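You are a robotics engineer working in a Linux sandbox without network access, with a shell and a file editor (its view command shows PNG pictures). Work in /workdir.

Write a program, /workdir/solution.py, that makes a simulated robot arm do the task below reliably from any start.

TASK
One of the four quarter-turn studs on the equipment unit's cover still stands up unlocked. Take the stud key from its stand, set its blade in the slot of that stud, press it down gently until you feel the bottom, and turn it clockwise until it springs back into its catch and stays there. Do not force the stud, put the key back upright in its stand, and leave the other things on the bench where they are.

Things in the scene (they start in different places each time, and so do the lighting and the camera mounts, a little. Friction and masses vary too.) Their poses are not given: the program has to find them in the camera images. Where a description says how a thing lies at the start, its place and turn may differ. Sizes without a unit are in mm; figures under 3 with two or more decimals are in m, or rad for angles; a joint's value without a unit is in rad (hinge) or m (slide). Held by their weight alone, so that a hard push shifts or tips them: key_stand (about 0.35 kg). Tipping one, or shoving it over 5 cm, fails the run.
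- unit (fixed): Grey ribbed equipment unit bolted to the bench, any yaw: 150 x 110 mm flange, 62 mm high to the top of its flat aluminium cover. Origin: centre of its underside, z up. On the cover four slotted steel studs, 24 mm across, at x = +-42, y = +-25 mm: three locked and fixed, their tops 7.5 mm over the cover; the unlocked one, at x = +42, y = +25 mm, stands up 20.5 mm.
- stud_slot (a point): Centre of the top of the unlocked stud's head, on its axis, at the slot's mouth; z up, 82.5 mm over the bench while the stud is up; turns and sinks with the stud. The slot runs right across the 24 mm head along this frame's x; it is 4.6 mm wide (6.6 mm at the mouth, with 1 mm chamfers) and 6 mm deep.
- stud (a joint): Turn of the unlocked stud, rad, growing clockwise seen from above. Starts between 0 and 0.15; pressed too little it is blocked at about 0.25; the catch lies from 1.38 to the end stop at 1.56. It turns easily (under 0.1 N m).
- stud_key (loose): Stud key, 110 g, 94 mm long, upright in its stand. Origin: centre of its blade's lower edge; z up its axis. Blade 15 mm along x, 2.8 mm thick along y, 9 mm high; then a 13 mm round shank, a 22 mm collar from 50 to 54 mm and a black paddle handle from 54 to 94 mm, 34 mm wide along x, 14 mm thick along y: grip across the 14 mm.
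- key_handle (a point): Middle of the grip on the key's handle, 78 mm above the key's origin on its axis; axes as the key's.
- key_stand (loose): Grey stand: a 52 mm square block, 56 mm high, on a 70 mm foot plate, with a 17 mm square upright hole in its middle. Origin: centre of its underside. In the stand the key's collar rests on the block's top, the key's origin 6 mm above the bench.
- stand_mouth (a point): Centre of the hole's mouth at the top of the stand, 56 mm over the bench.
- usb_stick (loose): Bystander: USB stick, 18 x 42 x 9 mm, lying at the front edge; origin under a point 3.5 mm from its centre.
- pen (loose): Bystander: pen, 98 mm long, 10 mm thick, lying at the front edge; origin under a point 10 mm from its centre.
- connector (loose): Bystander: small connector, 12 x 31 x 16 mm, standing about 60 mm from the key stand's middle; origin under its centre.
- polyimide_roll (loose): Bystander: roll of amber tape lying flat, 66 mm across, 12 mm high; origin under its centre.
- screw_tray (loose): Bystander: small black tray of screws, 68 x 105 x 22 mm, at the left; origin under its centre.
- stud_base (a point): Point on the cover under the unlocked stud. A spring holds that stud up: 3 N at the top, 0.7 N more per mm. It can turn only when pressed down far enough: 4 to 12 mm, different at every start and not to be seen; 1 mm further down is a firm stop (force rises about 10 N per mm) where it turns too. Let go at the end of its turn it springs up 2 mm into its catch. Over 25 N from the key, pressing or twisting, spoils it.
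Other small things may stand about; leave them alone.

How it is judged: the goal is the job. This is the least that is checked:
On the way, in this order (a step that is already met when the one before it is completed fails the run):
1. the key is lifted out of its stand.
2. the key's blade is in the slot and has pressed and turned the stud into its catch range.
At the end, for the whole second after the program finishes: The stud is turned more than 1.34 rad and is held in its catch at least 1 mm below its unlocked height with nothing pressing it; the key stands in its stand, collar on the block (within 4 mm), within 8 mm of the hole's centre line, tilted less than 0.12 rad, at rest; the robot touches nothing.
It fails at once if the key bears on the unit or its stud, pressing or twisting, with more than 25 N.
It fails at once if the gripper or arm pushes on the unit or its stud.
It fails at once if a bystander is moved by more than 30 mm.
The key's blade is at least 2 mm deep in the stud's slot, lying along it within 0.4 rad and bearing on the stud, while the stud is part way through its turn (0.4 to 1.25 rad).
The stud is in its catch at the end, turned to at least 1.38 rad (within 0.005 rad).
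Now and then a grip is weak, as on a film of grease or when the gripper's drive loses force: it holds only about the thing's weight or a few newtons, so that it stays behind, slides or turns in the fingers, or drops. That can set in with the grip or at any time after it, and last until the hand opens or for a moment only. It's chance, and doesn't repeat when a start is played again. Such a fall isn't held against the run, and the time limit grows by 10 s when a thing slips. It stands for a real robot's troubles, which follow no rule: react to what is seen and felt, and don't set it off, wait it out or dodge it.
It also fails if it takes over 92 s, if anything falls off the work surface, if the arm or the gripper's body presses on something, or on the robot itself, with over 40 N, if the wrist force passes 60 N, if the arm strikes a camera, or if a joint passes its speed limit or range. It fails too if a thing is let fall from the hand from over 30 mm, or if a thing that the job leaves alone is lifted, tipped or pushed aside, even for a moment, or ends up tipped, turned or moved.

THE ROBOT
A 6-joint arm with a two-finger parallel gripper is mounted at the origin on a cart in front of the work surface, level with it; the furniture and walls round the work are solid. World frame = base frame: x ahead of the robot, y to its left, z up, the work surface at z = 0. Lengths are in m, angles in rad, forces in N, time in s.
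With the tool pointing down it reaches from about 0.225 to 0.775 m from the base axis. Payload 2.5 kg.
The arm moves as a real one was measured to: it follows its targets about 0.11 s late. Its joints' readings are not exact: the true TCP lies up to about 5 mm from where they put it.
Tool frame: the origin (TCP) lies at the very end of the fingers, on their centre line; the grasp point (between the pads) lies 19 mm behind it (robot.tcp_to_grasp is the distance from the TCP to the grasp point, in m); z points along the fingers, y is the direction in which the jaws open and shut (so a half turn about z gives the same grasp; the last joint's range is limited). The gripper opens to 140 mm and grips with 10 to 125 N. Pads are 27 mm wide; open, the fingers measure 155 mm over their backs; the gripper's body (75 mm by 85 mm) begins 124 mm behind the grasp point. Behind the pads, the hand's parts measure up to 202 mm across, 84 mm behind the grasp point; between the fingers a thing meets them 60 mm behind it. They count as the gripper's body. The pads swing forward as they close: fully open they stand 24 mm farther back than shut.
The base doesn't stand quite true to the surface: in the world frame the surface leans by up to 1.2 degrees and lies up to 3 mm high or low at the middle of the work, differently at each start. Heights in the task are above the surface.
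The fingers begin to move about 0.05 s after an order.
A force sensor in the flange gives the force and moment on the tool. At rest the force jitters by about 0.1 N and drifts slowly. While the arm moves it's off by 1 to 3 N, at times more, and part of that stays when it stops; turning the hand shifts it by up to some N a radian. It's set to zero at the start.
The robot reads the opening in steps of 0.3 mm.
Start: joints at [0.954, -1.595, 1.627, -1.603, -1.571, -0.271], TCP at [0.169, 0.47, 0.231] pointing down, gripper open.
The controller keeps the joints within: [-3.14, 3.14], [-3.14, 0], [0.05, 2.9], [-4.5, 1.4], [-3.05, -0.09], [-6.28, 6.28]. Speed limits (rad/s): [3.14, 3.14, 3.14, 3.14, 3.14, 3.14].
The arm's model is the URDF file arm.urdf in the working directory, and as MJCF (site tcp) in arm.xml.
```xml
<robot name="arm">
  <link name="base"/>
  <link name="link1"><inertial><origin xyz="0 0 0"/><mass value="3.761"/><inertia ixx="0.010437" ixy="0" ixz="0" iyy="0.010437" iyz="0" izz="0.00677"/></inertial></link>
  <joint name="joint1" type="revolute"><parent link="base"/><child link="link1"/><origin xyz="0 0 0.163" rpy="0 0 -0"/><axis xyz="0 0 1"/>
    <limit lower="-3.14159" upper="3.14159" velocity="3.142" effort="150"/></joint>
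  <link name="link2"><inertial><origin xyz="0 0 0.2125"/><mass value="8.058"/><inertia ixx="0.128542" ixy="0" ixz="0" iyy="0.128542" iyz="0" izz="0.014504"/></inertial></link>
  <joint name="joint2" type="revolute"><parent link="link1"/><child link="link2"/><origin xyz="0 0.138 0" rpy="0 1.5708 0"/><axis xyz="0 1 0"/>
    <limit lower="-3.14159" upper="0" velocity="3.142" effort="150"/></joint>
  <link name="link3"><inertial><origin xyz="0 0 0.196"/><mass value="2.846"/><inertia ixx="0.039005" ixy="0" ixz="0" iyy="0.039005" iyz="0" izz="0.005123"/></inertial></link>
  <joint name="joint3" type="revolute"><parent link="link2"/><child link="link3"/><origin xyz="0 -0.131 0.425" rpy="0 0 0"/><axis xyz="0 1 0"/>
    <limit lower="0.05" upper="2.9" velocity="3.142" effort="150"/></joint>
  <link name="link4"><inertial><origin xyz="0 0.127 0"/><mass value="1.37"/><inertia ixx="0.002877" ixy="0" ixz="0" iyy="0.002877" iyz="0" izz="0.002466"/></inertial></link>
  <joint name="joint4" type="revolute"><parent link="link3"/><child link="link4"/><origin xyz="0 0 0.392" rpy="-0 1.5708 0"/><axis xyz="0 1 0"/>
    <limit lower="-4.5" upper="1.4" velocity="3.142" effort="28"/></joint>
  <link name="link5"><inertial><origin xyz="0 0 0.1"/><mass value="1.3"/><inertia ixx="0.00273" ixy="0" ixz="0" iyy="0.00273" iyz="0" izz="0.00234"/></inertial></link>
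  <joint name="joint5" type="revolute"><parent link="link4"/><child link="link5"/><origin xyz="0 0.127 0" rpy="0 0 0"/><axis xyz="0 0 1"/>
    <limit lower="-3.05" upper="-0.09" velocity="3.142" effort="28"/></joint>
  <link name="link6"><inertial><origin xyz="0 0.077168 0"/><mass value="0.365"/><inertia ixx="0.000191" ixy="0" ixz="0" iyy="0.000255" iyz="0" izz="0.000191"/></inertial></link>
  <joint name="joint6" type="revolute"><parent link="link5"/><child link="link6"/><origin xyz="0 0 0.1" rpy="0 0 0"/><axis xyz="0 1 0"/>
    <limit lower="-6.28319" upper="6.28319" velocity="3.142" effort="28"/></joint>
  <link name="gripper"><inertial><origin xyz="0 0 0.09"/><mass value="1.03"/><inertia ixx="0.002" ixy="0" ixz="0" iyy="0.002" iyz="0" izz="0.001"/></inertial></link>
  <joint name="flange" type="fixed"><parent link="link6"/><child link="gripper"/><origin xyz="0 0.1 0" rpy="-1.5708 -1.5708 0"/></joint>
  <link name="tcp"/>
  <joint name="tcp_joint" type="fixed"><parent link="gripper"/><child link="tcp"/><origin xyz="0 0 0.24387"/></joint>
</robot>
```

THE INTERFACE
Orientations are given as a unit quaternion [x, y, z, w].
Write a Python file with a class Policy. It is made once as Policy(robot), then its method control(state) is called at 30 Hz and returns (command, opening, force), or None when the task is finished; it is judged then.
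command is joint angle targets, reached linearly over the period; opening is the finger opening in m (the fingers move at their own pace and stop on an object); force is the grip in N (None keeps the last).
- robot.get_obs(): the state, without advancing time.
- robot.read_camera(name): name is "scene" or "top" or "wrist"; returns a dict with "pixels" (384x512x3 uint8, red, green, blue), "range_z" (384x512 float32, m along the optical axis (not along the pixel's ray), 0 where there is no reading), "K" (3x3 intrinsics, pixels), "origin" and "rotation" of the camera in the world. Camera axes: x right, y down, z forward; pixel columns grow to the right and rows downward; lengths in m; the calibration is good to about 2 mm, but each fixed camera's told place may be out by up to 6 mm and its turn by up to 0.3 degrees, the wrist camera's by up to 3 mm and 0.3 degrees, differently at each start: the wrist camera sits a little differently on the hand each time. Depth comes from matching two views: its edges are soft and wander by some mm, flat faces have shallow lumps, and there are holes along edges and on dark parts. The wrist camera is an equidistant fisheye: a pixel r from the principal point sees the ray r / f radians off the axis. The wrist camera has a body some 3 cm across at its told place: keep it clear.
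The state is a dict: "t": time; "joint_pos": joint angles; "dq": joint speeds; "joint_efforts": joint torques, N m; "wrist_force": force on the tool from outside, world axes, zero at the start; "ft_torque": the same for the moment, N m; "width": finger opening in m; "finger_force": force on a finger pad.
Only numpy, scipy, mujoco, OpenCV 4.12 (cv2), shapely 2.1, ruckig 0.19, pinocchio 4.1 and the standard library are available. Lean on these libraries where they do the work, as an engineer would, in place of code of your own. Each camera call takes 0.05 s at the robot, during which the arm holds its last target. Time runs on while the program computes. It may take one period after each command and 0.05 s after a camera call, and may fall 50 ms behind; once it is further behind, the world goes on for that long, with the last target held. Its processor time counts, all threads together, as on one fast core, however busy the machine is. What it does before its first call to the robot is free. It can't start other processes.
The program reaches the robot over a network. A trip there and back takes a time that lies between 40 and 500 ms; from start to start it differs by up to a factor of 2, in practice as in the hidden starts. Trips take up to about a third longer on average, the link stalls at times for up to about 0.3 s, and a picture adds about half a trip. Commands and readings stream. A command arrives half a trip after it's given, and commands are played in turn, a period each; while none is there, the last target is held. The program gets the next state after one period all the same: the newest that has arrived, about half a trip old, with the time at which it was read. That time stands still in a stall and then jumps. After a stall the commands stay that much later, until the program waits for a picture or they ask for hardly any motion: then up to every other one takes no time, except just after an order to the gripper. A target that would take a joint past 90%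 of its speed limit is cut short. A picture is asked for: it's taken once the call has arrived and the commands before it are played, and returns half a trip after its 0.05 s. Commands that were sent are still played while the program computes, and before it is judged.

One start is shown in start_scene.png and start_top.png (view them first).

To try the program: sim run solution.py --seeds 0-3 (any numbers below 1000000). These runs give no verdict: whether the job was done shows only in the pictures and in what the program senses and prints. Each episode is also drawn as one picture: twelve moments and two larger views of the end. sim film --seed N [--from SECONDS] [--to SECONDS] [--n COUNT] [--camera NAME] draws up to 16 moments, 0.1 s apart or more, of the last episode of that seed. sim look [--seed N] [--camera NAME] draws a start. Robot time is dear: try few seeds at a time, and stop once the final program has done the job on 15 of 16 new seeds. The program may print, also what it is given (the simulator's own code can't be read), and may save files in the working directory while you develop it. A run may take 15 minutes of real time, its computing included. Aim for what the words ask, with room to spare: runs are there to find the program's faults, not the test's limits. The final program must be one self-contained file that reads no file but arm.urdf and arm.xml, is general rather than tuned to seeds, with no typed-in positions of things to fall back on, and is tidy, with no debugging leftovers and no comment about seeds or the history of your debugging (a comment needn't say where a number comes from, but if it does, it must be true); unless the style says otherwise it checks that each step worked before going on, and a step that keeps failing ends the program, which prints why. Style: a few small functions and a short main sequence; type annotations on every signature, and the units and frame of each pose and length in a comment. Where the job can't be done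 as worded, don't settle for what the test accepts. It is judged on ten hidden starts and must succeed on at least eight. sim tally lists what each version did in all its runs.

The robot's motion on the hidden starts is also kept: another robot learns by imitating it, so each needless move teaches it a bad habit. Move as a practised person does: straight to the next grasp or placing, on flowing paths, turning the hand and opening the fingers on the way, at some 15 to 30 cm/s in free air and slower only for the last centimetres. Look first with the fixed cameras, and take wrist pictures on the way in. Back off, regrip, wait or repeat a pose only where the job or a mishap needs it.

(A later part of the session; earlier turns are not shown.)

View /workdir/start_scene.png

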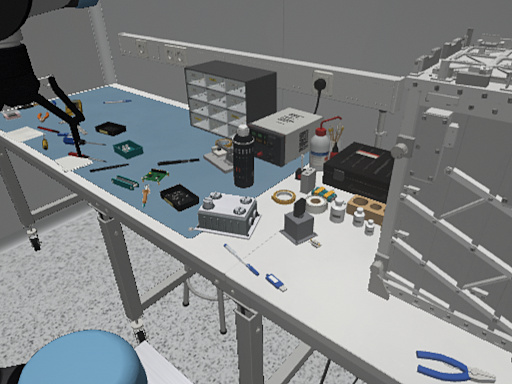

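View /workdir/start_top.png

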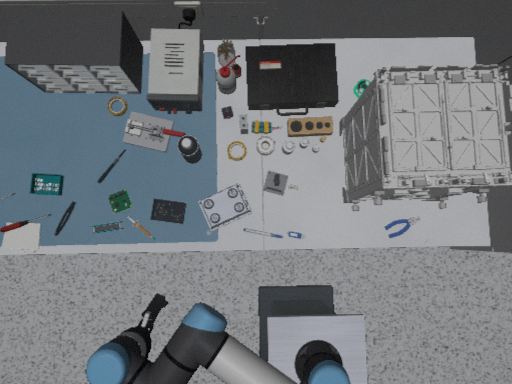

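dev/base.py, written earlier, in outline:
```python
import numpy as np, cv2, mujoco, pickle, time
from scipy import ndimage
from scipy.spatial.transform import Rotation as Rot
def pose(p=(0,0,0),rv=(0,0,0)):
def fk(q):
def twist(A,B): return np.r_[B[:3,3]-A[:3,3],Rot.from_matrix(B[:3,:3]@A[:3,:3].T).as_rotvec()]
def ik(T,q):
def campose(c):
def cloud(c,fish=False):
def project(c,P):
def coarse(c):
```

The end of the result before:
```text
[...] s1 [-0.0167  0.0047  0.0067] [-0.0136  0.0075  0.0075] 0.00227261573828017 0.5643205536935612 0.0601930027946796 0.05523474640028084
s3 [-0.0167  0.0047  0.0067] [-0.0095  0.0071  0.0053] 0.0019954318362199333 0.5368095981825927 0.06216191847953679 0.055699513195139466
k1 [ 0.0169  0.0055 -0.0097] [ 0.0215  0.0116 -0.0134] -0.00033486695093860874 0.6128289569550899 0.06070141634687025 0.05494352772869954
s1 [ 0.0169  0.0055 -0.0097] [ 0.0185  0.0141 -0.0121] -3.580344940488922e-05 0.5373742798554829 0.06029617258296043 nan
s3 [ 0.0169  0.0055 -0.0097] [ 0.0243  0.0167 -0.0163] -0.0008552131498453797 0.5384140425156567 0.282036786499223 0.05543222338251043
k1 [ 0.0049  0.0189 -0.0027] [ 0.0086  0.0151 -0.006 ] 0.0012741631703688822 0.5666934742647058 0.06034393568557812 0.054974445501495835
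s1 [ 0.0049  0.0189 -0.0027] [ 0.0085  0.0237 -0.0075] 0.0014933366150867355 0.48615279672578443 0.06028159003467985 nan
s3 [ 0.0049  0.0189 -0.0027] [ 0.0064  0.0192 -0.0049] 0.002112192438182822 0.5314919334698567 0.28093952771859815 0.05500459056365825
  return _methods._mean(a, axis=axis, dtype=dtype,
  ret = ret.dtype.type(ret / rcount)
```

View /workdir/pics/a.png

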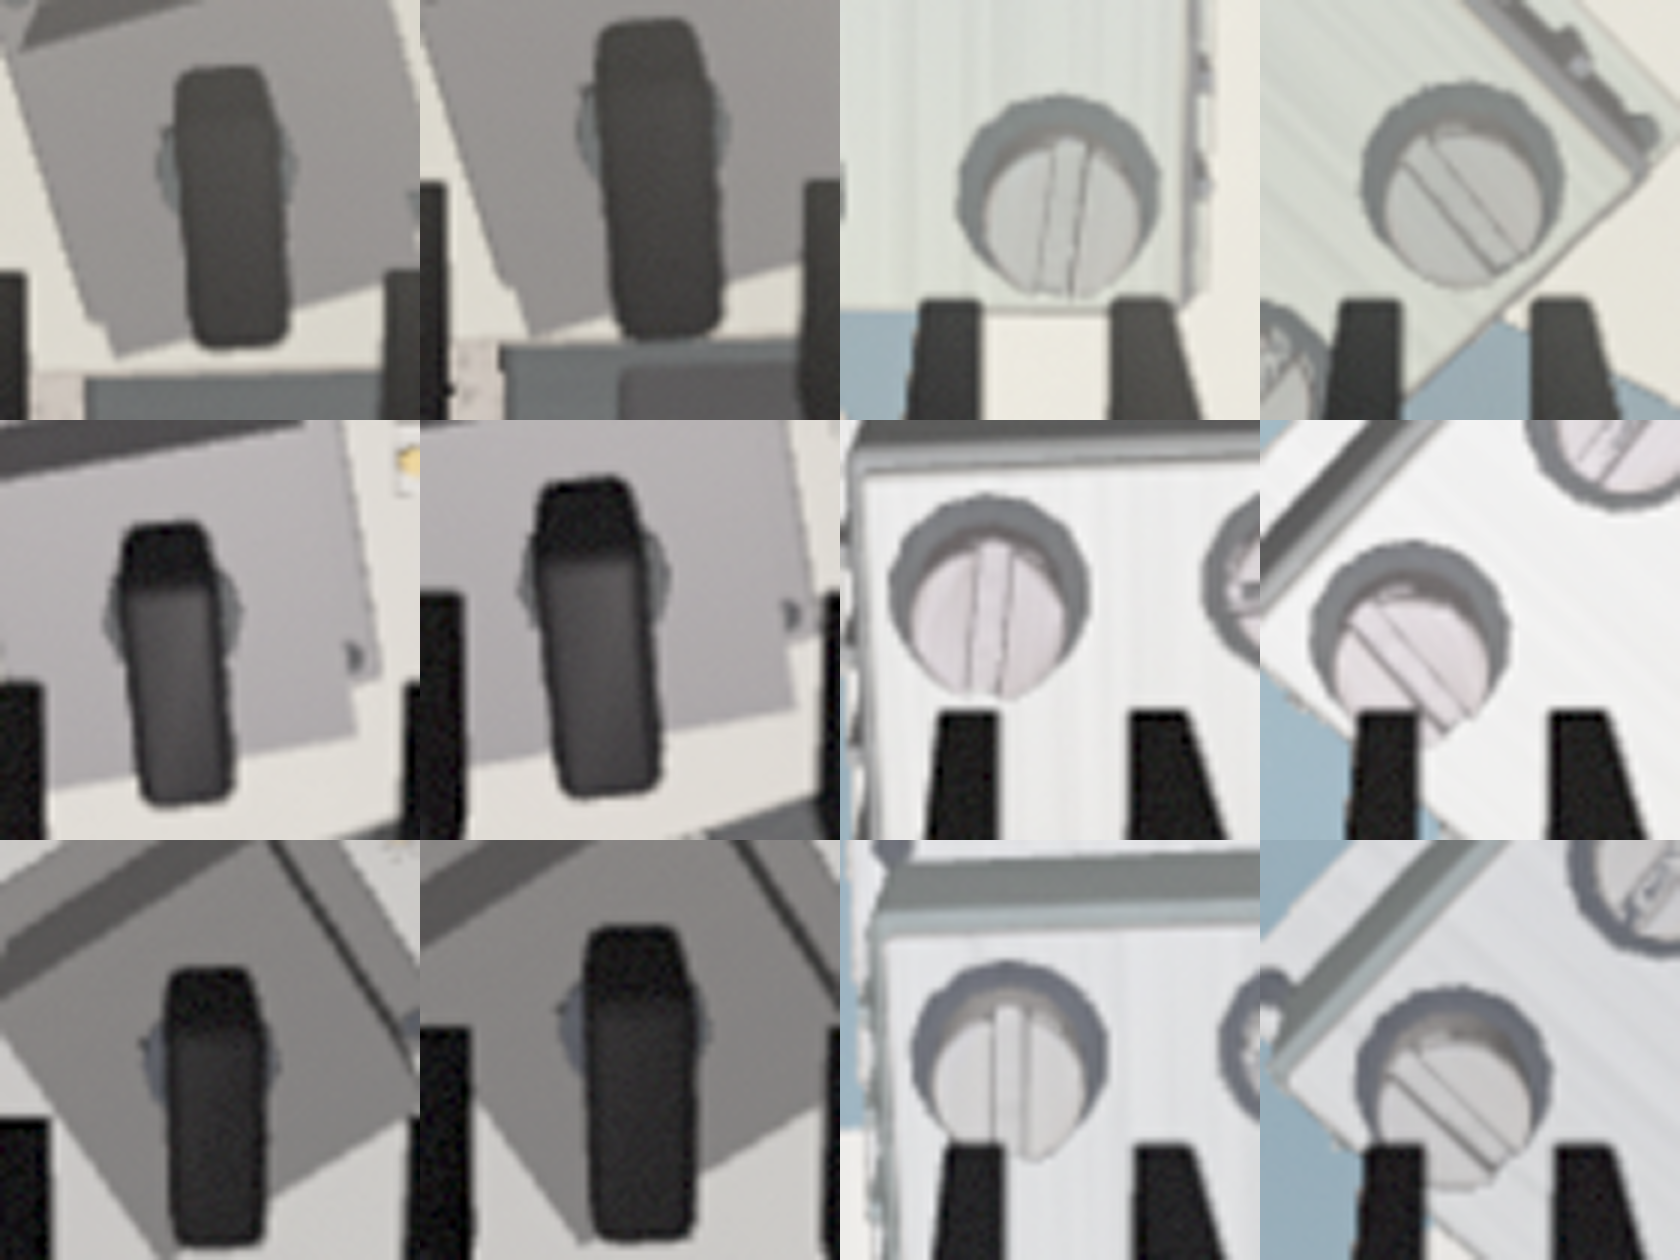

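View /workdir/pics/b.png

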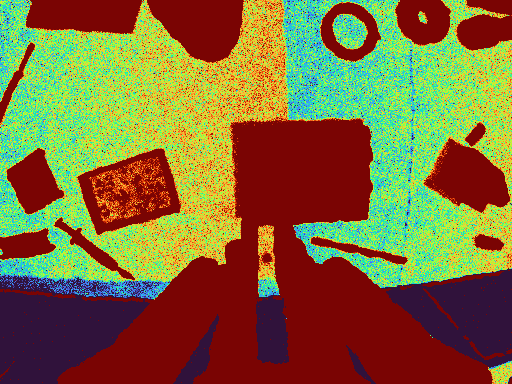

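```bash
cd /workdir; cat > dev/fit.py <<'E'
from base import *
from scipy.optimize import least_squares
def tf(T,P): return P@T[:3,:3].T+T[:3,3]
def disc(r,z,xy=(0,0),n=48):
    a=np.arange(n)*2*np.pi/n;return np.c_[xy[0]+r*np.cos(a),xy[1]+r*np.sin(a),np.full(n,z)]
def box(lo,hi,r=0.):
    d=np.array([[0,0,0.]]) if r==0 else np.array([v for v in np.mgrid[-1:2,-1:2,-1:2].reshape(3,-1).T if v.any()],float)
    if r: d=d/np.linalg.norm(d,axis=1)[:,None]*r
    c=np.array(np.meshgrid(*zip(np.array(lo)+r,np.array(hi)-r))).reshape(3,-1).T
    return (c[:,None]+d).reshape(-1,3)
def outline(uv,step=1.5):
    h=cv2.convexHull(uv.astype('f4'))[:,0].astype(float);e=np.roll(h,-1,0)-h;L=np.linalg.norm(e,axis=1);s=np.r_[0,np.cumsum(L)]
    t=np.arange(0,s[-1],step);i=np.searchsorted(s,t,'right')-1;d=e[i]/L[i,None]
    return h[i]+d*(t-s[i])[:,None],d[:,::-1]*[1,-1]
def samp(g,uv): return ndimage.map_coordinates(g,[uv[...,1],uv[...,0]],order=1,mode='nearest')
def fit(c,model,x0,sig,search=0,keep=None,dbg=None):
    g=c['pixels'].astype('f4').mean(2);g=cv2.GaussianBlur(g,(0,0),.6)
    x=np.array(x0,float);shift=np.zeros(2)
    for it,reach in enumerate((3.5,2.5,1.5,1.5)):
        parts=[project(c,P) for P in model(x)]
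        o=[outline(p) for p in parts];idx=np.concatenate([np.full(len(a[0]),i) for i,a in enumerate(o)])
        p,n=(np.vstack(a) for a in zip(*o))
        if keep is not None: k=keep(p,n,idx);p,n,idx=p[k],n[k],idx[k]
        if it==0 and search:
            S=np.mgrid[-search:search+1,-search:search+1].reshape(2,-1).T
            a,b=(samp(g,p[::3]+s*n[::3]+S[:,None]) for s in(1.2,-1.2))
            p=p+S[np.argmax(np.clip((a-b)/(a+b+10),-.25,.25).sum(1))]
        t=np.arange(-reach,reach+.01,.25)
        a,b=(samp(g,p[:,None]+(t+s)[:,None]*n[:,None]) for s in(.75,-.75));G=a-b
        j=G.argmax(1);r=np.arange(len(j));ok=(j>0)&(j<len(t)-1)&(G[r,j]>.1*(a[r,j]+20));j=np.clip(j,1,len(t)-2)
        off=t[j]+.125*(G[r,j-1]-G[r,j+1])/np.minimum(G[r,j-1]-2*G[r,j]+G[r,j+1],-1e-6)
        e=(p+off[:,None]*n)[ok];n=n[ok];idx=idx[ok];d=(e*n).sum(1)
        def res(x):
            return np.concatenate([d[idx==i]-(n[idx==i]@project(c,P).T).max(1) for i,P in enumerate(model(x))])
        s=least_squares(lambda y:np.r_[res(x0+y*sig),y*.3],(x-x0)/sig,loss='cauchy',f_scale=reach/5,diff_step=None,max_nfev=8);x=x0+s.x*sig
    r=res(x)
    if dbg is not None: dbg.append((c,e,r,[project(c,P) for P in model(x)]))
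    return x,(abs(r)<.5).sum(),len(ok),np.median(abs(r))
def draw(dbg,size=440):
    c,e,r,parts=dbg;al=np.vstack(parts);ce=(al.max(0)+al.min(0))/2;s=size/(np.ptp(al,axis=0).max()+20)
    A=np.array([[s,0,size/2-s*ce[0]],[0,s,size/2-s*ce[1]]])
    im=cv2.warpAffine((255*(c['pixels'][...,::-1]/255.)**.6).astype('u1'),A,(size,size),flags=cv2.INTER_CUBIC)
    for p in parts: cv2.polylines(im,[cv2.convexHull(((p*s+A[:,2])*16).astype('i4'))],True,(0,255,255),1,cv2.LINE_AA,4)
    for p,q in zip(e,r): cv2.circle(im,tuple(np.round(p*s+A[:,2]).astype(int)),1,(0,255,0) if abs(q)<.5 else (0,0,255),-1)
    return im
def plane(c,fish=True):
    P=cloud(c,fish);ok=c['range_z']>0;sat=cv2.cvtColor(c['pixels'],cv2.COLOR_RGB2HSV)[...,1]
    Q=P[ok&(abs(P[...,2])<.03)&(P[...,0]>.3)&(sat<45)&(np.hypot(P[...,0],P[...,1])<.8)][::3]
    A=np.c_[Q[:,:2],np.ones(len(Q))]; co=np.array([0,0,np.median(Q[:,2])])
    for tol in [.02,.01,.005,.003,.002,.002]:
        m=abs(A@co-Q[:,2])<tol*(1 if fish else 2); co=np.linalg.lstsq(A[m],Q[m,2],rcond=None)[0]
    return co
def bench(co): return pose([0,0,co[2]],[co[1],-co[0],0])
E
cat > dev/v6.py <<'E'
import sys;sys.path.insert(0,'dev')
from fit import *
import glob
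dbg=[]
caps=[pickle.load(open(f,'rb')) for f in glob.glob('data/cap_*')]
for f in sorted(glob.glob('data/r1_*')):
    p,log=pickle.load(open(f,'rb'));o=p['o']
    print(f,plane(p['top'],False))
    A=[];b=[]
    for n in ['k1','s1','s2','s3','s4']:
        c=p[n];co=plane(c);B=bench(co)
        def model(x):
            T=B@pose(x[:3],[0,0,x[3]]);return [tf(T,disc(x[4],0,xy)) for xy in[(0,0),(-.084,0),(0,-.05),(-.084,-.05)]]
        t=time.time()
        x0=np.r_[tf(np.linalg.inv(B),o['stud'][:3])[:2],.063,o['stud'][3],.015]
        x,*q=fit(c,model,x0,np.array([.01,.01,.003,.05,.001]),14,dbg=dbg if n in('k1','s1','s3') else None)
        P=tf(B,x[:3]);print(n,co,x*1000,P*1000,q,round(time.time()-t,3))
        if n[0]=='s':
            A.append(np.c_[np.eye(2),fk(c['st']['joint_pos'])[:2,:2]]);b.append(P[:2]);zz=x[2]
    s,res,*_=np.linalg.lstsq(np.vstack(A),np.concatenate(b),rcond=None);print('offset seen in tool',s[2:]*1000,np.sqrt(res)*1000)
    cap=min(caps,key=lambda d:abs(d['top']['origin']-p['top']['origin']).sum())
    for c,w,z in[(cap['wrist'],.14,-.024),(p['k1'],p['k1']['st']['width'],-.001),(p['s1'],p['s1']['st']['width'],0)]:
        T=fk(c.get('st',cap['st'])['joint_pos'])
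        def model(x): return [tf(T@pose(x[:3]),box([-.0135,s*(w/2+.0033)-.0033,z-.03],[.0135,s*(w/2+.0033)+.0033,z])) for s in(-1,1)]
        tips=project(c,tf(T,np.array([[.0135,-w/2,z],[.0135,w/2,z]])))
        def keep(p,n,i): return (p[:,1]<tips[i,1]+15)&(n[:,0]*(2*i-1)<.3)
        x,*q=fit(c,model,np.zeros(3),np.array([.003,.003,.003]),8,keep,dbg=dbg if w>.1 else None)
        print('fingers',w,x*1000,q, 'slide to z=0',(x[:2]+x[2]*np.array([.067,-.007])/(.223+z))*1000)
ims=[draw(d) for d in dbg]
cv2.imwrite('pics/a.png',np.vstack([np.hstack(ims[i:i+4]) for i in (0,4,8)]))
E
python dev/v6.py
```

View /workdir/pics/a.png

```text
data/r1_415_126.pkl [-0.0144  0.0029  0.0052]
k1 [-0.0148  0.0006  0.009 ] [ 468.1548  290.7696   62.3132 2830.2686   16.2897] [469.0249 290.7332  64.5632] [np.int64(239), 259, np.float64(0.12447358809255515)] 0.096
s1 [-0.0146  0.0025  0.0085] [ 470.0296  290.8293   62.2921 2830.3287   16.2259] [470.8922 290.6829  64.6611] [np.int64(277), 288, np.float64(0.11597363125684979)] 0.05
s2 [-0.013   0.0027  0.0077] [ 471.969   290.1202   62.4479 2829.55     16.2169] [472.7458 289.9564  64.7762] [np.int64(248), 281, np.float64(0.11045230539983208)] 0.064
s3 [-0.0114  0.0022  0.0071] [ 472.893   288.2839   62.2903 2828.5097   16.2584] [473.5787 288.1525  64.6493] [np.int64(217), 270, np.float64(0.12641115943798908)] 0.065
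s4 [-0.0111  0.0006  0.0075] [ 472.3599  286.3835   61.7006 2829.3285   16.2834] [473.0165 286.3463  64.0861] [np.int64(139), 263, np.float64(0.1235805674733399)] 0.06
offset seen in tool [-0.9136 -2.423 ] [0.0982]
fingers 0.14 [-0.7293 -2.5111 -0.2225] [np.int64(26), 31, np.float64(0.100225490826503)] slide to z=0 [-0.8042 -2.5033]
fingers 0.039852 [-0.0407 -2.4302 -2.6294] [np.int64(30), 30, np.float64(0.11038953128819173)] slide to z=0 [-0.8343 -2.3473]
fingers 0.013932 [ 0.8313 -2.4959 -5.515 ] [np.int64(31), 32, np.float64(0.05877524795435818)] slide to z=0 [-0.8257 -2.3228]
data/r1_434_118.pkl [ 0.0171  0.004  -0.0102]
k1 [ 0.0224  0.0094 -0.0138] [528.2703 342.7879  61.7733 527.6448  16.281 ] [526.7152 342.1345  63.008 ] [np.int64(219), 241, np.float64(0.1371023229709678)] 0.049
s1 [ 0.0206  0.0097 -0.0131] [528.8742 342.8087  62.1325 527.9093  16.1926] [527.4515 342.1357  63.2558] [np.int64(163), 263, np.float64(0.15508190851321046)] 0.056
s2 [ 0.0217  0.0116 -0.0142] [529.4122 342.6122  61.8227 527.5831  16.1752] [527.8997 341.8038  63.0625] [np.int64(220), 269, np.float64(0.12056758351528174)] 0.049
s3 [ 0.0245  0.011  -0.0156] [529.7629 341.9157  61.8749 527.6232  16.1691] [528.045  341.1414  62.9846] [np.int64(257), 277, np.float64(0.08440055712628691)] 0.053
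s4 [ 0.0261  0.0091 -0.0159] [529.5152 341.3319  61.5242 527.7071  16.1818] [527.6864 340.6955  62.5568] [np.int64(260), 284, np.float64(0.10166453905253237)] 0.062
offset seen in tool [ 0.5207 -0.6036] [0.0602]
fingers 0.14 [ 0.8227 -0.5038 -1.0456] [np.int64(32), 34, np.float64(0.11461710836621819)] slide to z=0 [ 0.4707 -0.467 ]
fingers 0.039852 [ 1.2424 -0.3943 -3.2816] [np.int64(33), 33, np.float64(0.05723198649627648)] slide to z=0 [ 0.252  -0.2908]
fingers 0.013932 [ 2.1458 -0.5321 -6.702 ] [np.int64(34), 34, np.float64(0.02959644132876349)] slide to z=0 [ 0.1322 -0.3217]
data/r1_530_104.pkl [ 0.0058  0.0176 -0.0034]
k1 [ 0.0081  0.0124 -0.0056] [ 506.2998  350.5834   60.4699 1581.4005   16.2811] [505.7768 349.7783  63.328 ] [np.int64(236), 257, np.float64(0.11167687475894184)] 0.068
s1 [ 0.011   0.0251 -0.0099] [ 508.933   351.5642   61.0897 1583.4456   16.1321] [508.1786 349.8462  65.6369] [np.int64(159), 257, np.float64(0.13417630639361278)] 0.072
s2 [ 0.008   0.0146 -0.0054] [ 507.5295  350.6777   60.6185 1581.6733   16.1886] [507.0068 349.723   64.3877] [np.int64(214), 265, np.float64(0.12650126459013222)] 0.07
s3 [ 0.0064  0.0144 -0.0045] [ 506.5882  351.5912   60.3965 1581.7967   16.1728] [506.1723 350.6632  64.2287] [np.int64(253), 274, np.float64(0.09813759263715838)] 0.066
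s4 [ 0.0046  0.0154 -0.0039] [ 506.6685  352.9567   60.7036 1581.4434   16.1673] [506.3711 351.9625  64.5466] [np.int64(267), 282, np.float64(0.09827768610054477)] 0.073
offset seen in tool [-1.4634  0.5505] [0.1843]
fingers 0.14 [-1.6395  0.2492  0.6272] [np.int64(30), 30, np.float64(0.12384124845264921)] slide to z=0 [-1.4283  0.2272]
fingers 0.039852 [-0.8427  0.2337 -2.4685] [np.int64(31), 31, np.float64(0.06995122150991051)] slide to z=0 [-1.5877  0.3116]
fingers 0.013932 [ 0.1292  0.1091 -5.0643] [np.int64(30), 30, np.float64(0.0660651334961102)] slide to z=0 [-1.3923  0.2681]
data/r1_532_142.pkl [-0.0003  0.0121  0.0091]
k1 [-0.0001  0.0147  0.0021] [ 500.416   275.9359   62.0023 3609.334    16.2293] [500.4207 274.9949  68.0816] [np.int64(250), 267, np.float64(0.11580650257518244)] 0.069
s1 [0.0001 0.0163 0.0012] [ 501.2289  276.6206   61.8735 3610.223    16.1681] [501.2211 275.5757  67.6356] [np.int64(263), 278, np.float64(0.09304139785693621)] 0.066
s2 [ 0.0029  0.0175 -0.0006] [ 501.3671  277.6507   61.8343 3608.8935   16.1702] [501.176  276.514   67.5848] [np.int64(237), 270, np.float64(0.1196871119916949)] 0.066
s3 [ 0.0061  0.0162 -0.0018] [ 502.2665  278.2456   61.6524 3608.6788   16.2156] [501.8698 277.1843  67.4042] [np.int64(208), 263, np.float64(0.12579174857182807)] 0.066
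s4 [ 0.0076  0.013  -0.0017] [ 503.3467  278.16     61.2494 3607.1233   16.2498] [502.8499 277.3147  66.9684] [np.int64(168), 257, np.float64(0.12762859005414384)] 0.056
offset seen in tool [-1.2744 -0.0063] [0.0787]
fingers 0.14 [-1.2177  0.1843 -0.5407] [np.int64(24), 30, np.float64(0.08698320353747135)] slide to z=0 [-1.3997  0.2033]
fingers 0.039852 [-0.5528  0.2724 -2.8969] [np.int64(30), 30, np.float64(0.05649978343946316)] slide to z=0 [-1.4271  0.3638]
fingers 0.013932 [ 0.0949  0.2313 -4.73  ] [np.int64(30), 30, np.float64(0.10665980418438892)] slide to z=0 [-1.3262  0.3798]
```

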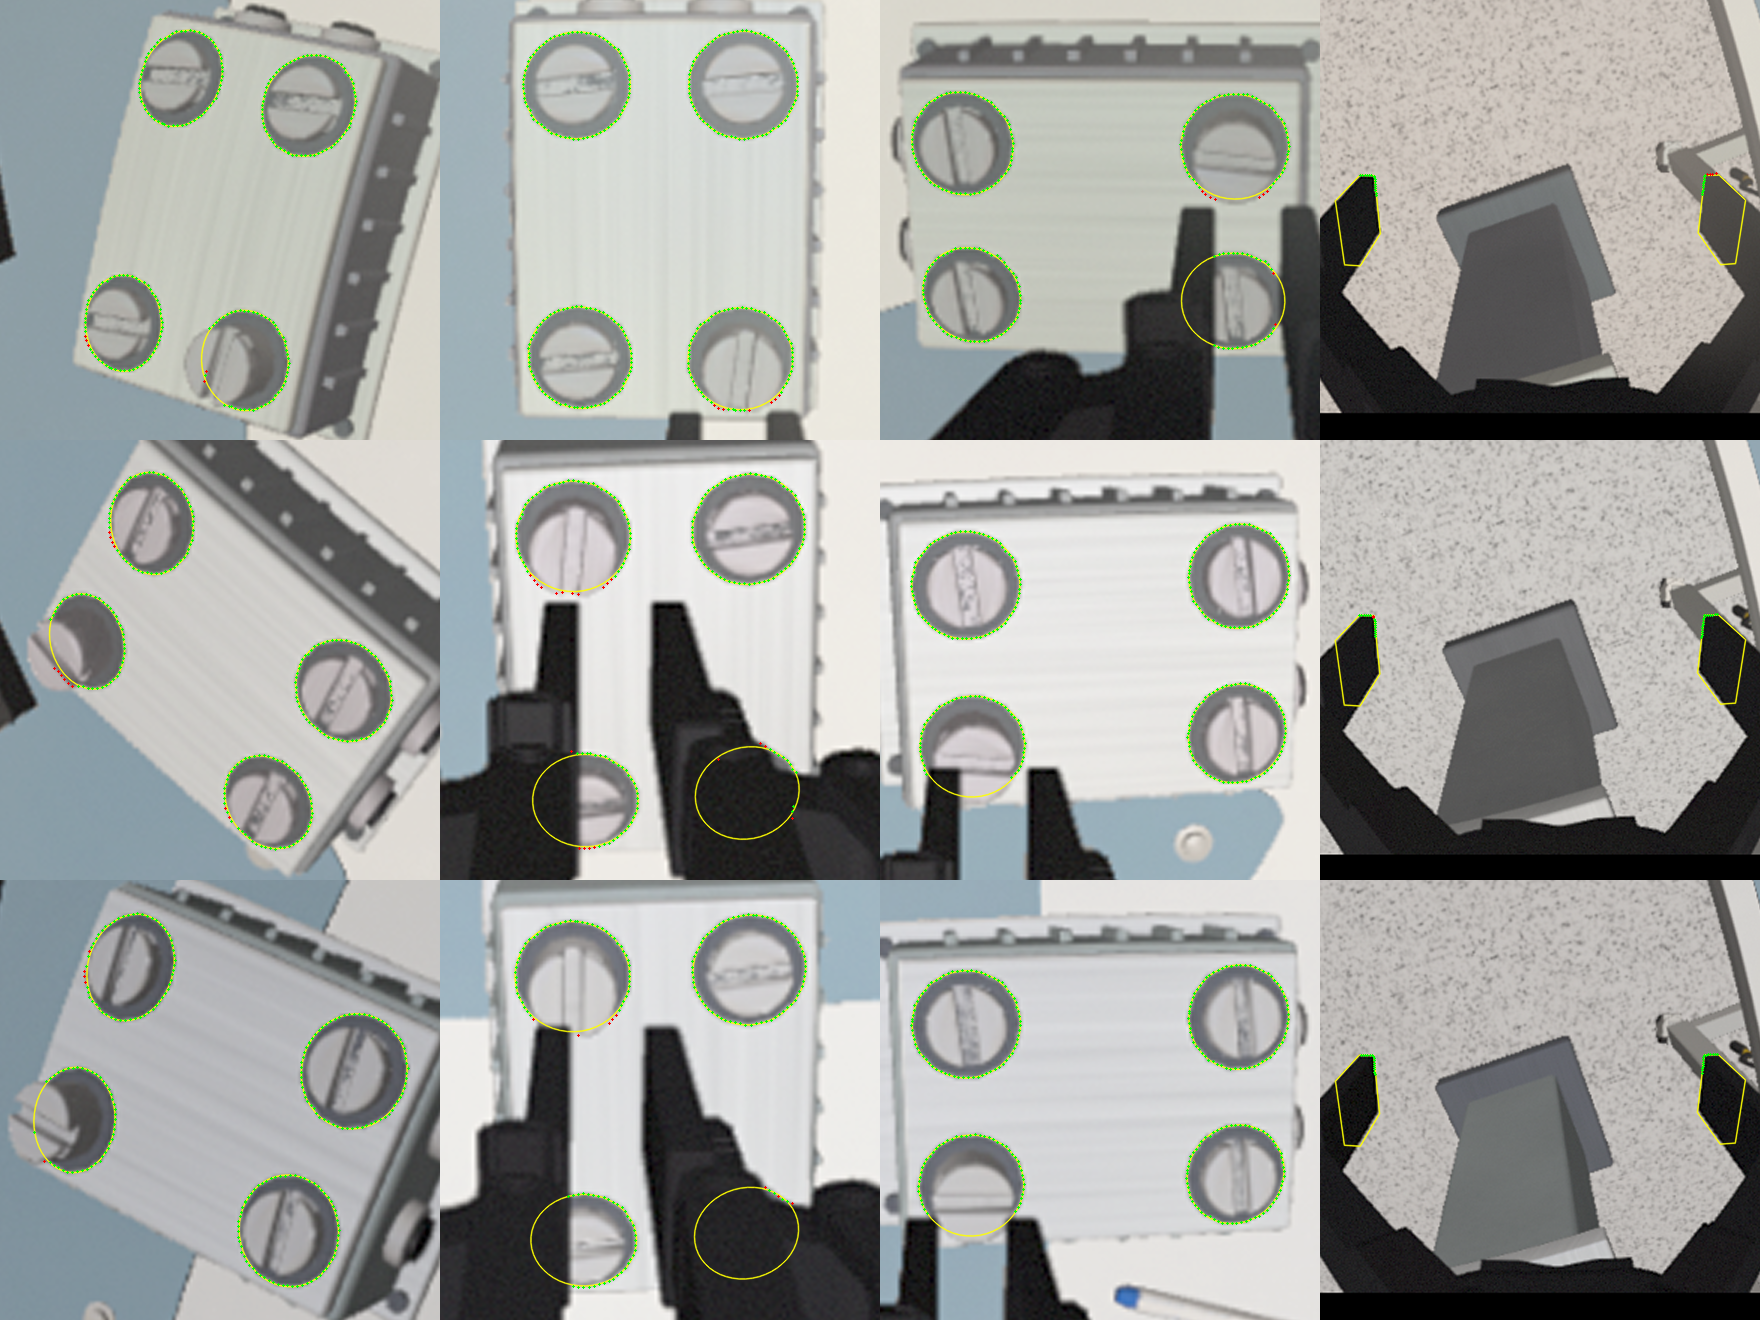

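```bash
cd /workdir; cat >> dev/fit.py <<'E'
def fingers(c,T,w):
    w=w+.0004;z=-.001
    def model(x): return [tf(T@pose(x[:3]),box([-.0135,s*(w/2+.0033)-.0033,z-.03],[.0135,s*(w/2+.0033)+.0033,z])) for s in(-1,1)]
    tips=project(c,tf(T,np.array([[.0135,-w/2,z],[.0135,w/2,z]])))
    def keep(p,n,i): return (p[:,1]<tips[i,1]+15)&(n[:,0]*(2*i-1)<.3)
    return fit(c,model,np.zeros(3),np.array([.003,.003,.002]),8,keep)
def keyfit(c,B,k,dbg=None):
    P=tf(np.linalg.inv(B),cloud(c,True)[c['range_z']>0]);k=np.r_[tf(np.linalg.inv(B),k[:3]),k[3]]
    d=np.linalg.norm(P[:,:2]-k[:2],axis=1);z=np.median(P[(d<.025)&(abs(P[:,2]-.056)<.009),2])-.05
    def model(x): return [tf(B@pose([x[0],x[1],z],[0,0,x[2]]),box([-.017-x[3],-.007-x[4],.054],[.017+x[3],.007+x[4],.094],.003))]
    x,*q=fit(c,model,np.r_[k[:2],k[3],0,0],np.array([.01,.01,.2,.001,.001]),18,dbg=dbg)
    return np.r_[x[:2],z,x[2]],x[3:],q
def unitfit(c,B,u,dbg=None):
    def model(x):
        T=B@pose(x[:3],[0,0,x[3]]);return [tf(T,disc(.0162,-.0205,xy)) for xy in[(0,0),(-.084,0),(0,-.05),(-.084,-.05)]]
    return fit(c,model,np.r_[tf(np.linalg.inv(B),u[:3])[:2],.0825,u[3]],np.array([.01,.01,.005,.05]),16,dbg=dbg)
E
cat > dev/v7.py <<'E'
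import sys;sys.path.insert(0,'dev')
from fit import *
import glob
dbg=[]
for f in sorted(glob.glob('data/r1_*')):
    p,log=pickle.load(open(f,'rb'));o=p['o'];B=bench(plane(p['top'],False))
    for n in ['k0','k1','k2']:
        x,e,q=keyfit(p[n],B,o['key'],dbg);print(x*1000,e*1000,q)
        x,*q=unitfit(p[n],B,o['stud']);P=tf(np.linalg.inv(B@pose(x[:3],[0,0,x[3]])),cloud(p[n],True).reshape(-1,3))
        print('    ',x*1000,np.median(P[(abs(P[:,0]+.042)<.02)&(abs(P[:,1]+.025)<.03),2])*1000)
ims=[draw(d) for d in dbg]
cv2.imwrite('pics/a.png',np.vstack([np.hstack(ims[i:i+4]) for i in (0,4,8)]))
E
python dev/v7.py
```

View /workdir/pics/a.png

```text
[417.7385 124.7539   8.7248  77.135 ] [-0.1726  0.1351] [np.int64(79), 81, np.float64(0.10961550353874827)]
     [ 468.139   290.846    85.8202 2830.4817] -21.619180597729173
[417.7202 124.7845   8.7432  59.6473] [-0.2057  0.0853] [np.int64(78), 81, np.float64(0.11644912743621205)]
     [ 468.1304  290.8001   85.8728 2830.7731] -21.668001638929
[417.7106 124.7064   8.8395  72.1803] [-0.1585  0.1333] [np.int64(83), 91, np.float64(0.16985610232200088)]
     [ 468.1349  290.7759   85.7087 2830.7218] -21.48518220734872
[ 434.3771  125.3732    4.6439 -216.1702] [-0.2476  0.0381] [np.int64(64), 81, np.float64(0.13593227214846593)]
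     [527.7717 342.1292  83.4247 530.0889] -21.56253448175903
[ 434.3654  125.3149    4.5557 -226.9625] [-0.2556  0.0325] [np.int64(66), 81, np.float64(0.12544201557938095)]
     [527.8056 342.13    83.3976 530.1457] -21.489050931293004
[ 434.4228  125.2079    4.6902 -234.8749] [-0.2416  0.0944] [np.int64(71), 91, np.float64(0.14032812700313002)]
     [527.7558 341.9378  83.4149 529.7622] -21.507327886140953
[523.8787 102.622    3.541  502.2126] [-0.411  0.083] [np.int64(79), 81, np.float64(0.0919997617048125)]
     [ 506.1392  351.0162   78.0945 1580.8947] -19.694033013960837
[523.9294 102.6637   3.5381 489.0795] [-0.3772 -0.0585] [np.int64(75), 81, np.float64(0.13133262462213224)]
     [ 506.1438  350.9322   78.2378 1581.0674] -19.865878451124168
[523.7952 102.6927   3.3894 488.9387] [-0.3247 -0.0431] [np.int64(82), 90, np.float64(0.1270349986209851)]
     [ 506.0412  351.0356   78.1201 1580.9574] -19.94507704727799
[525.4221 143.3516  -1.0442 526.23  ] [-0.276   0.0681] [np.int64(76), 79, np.float64(0.11050894695961233)]
     [ 500.4462  275.6099   76.5295 3610.1129] -21.350313379592688
[525.4065 143.3101  -1.0475 523.7979] [-0.2251  0.0601] [np.int64(76), 79, np.float64(0.12199677952844468)]
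     [ 500.4583  275.6107   76.5629 3609.8143] -21.396552540864338
[525.5011 143.2237  -1.091  510.3802] [-0.2528  0.0263] [np.int64(84), 88, np.float64(0.11522973610180998)]
     [ 500.4862  275.474    76.5208 3609.6087] -21.366873070732428
```

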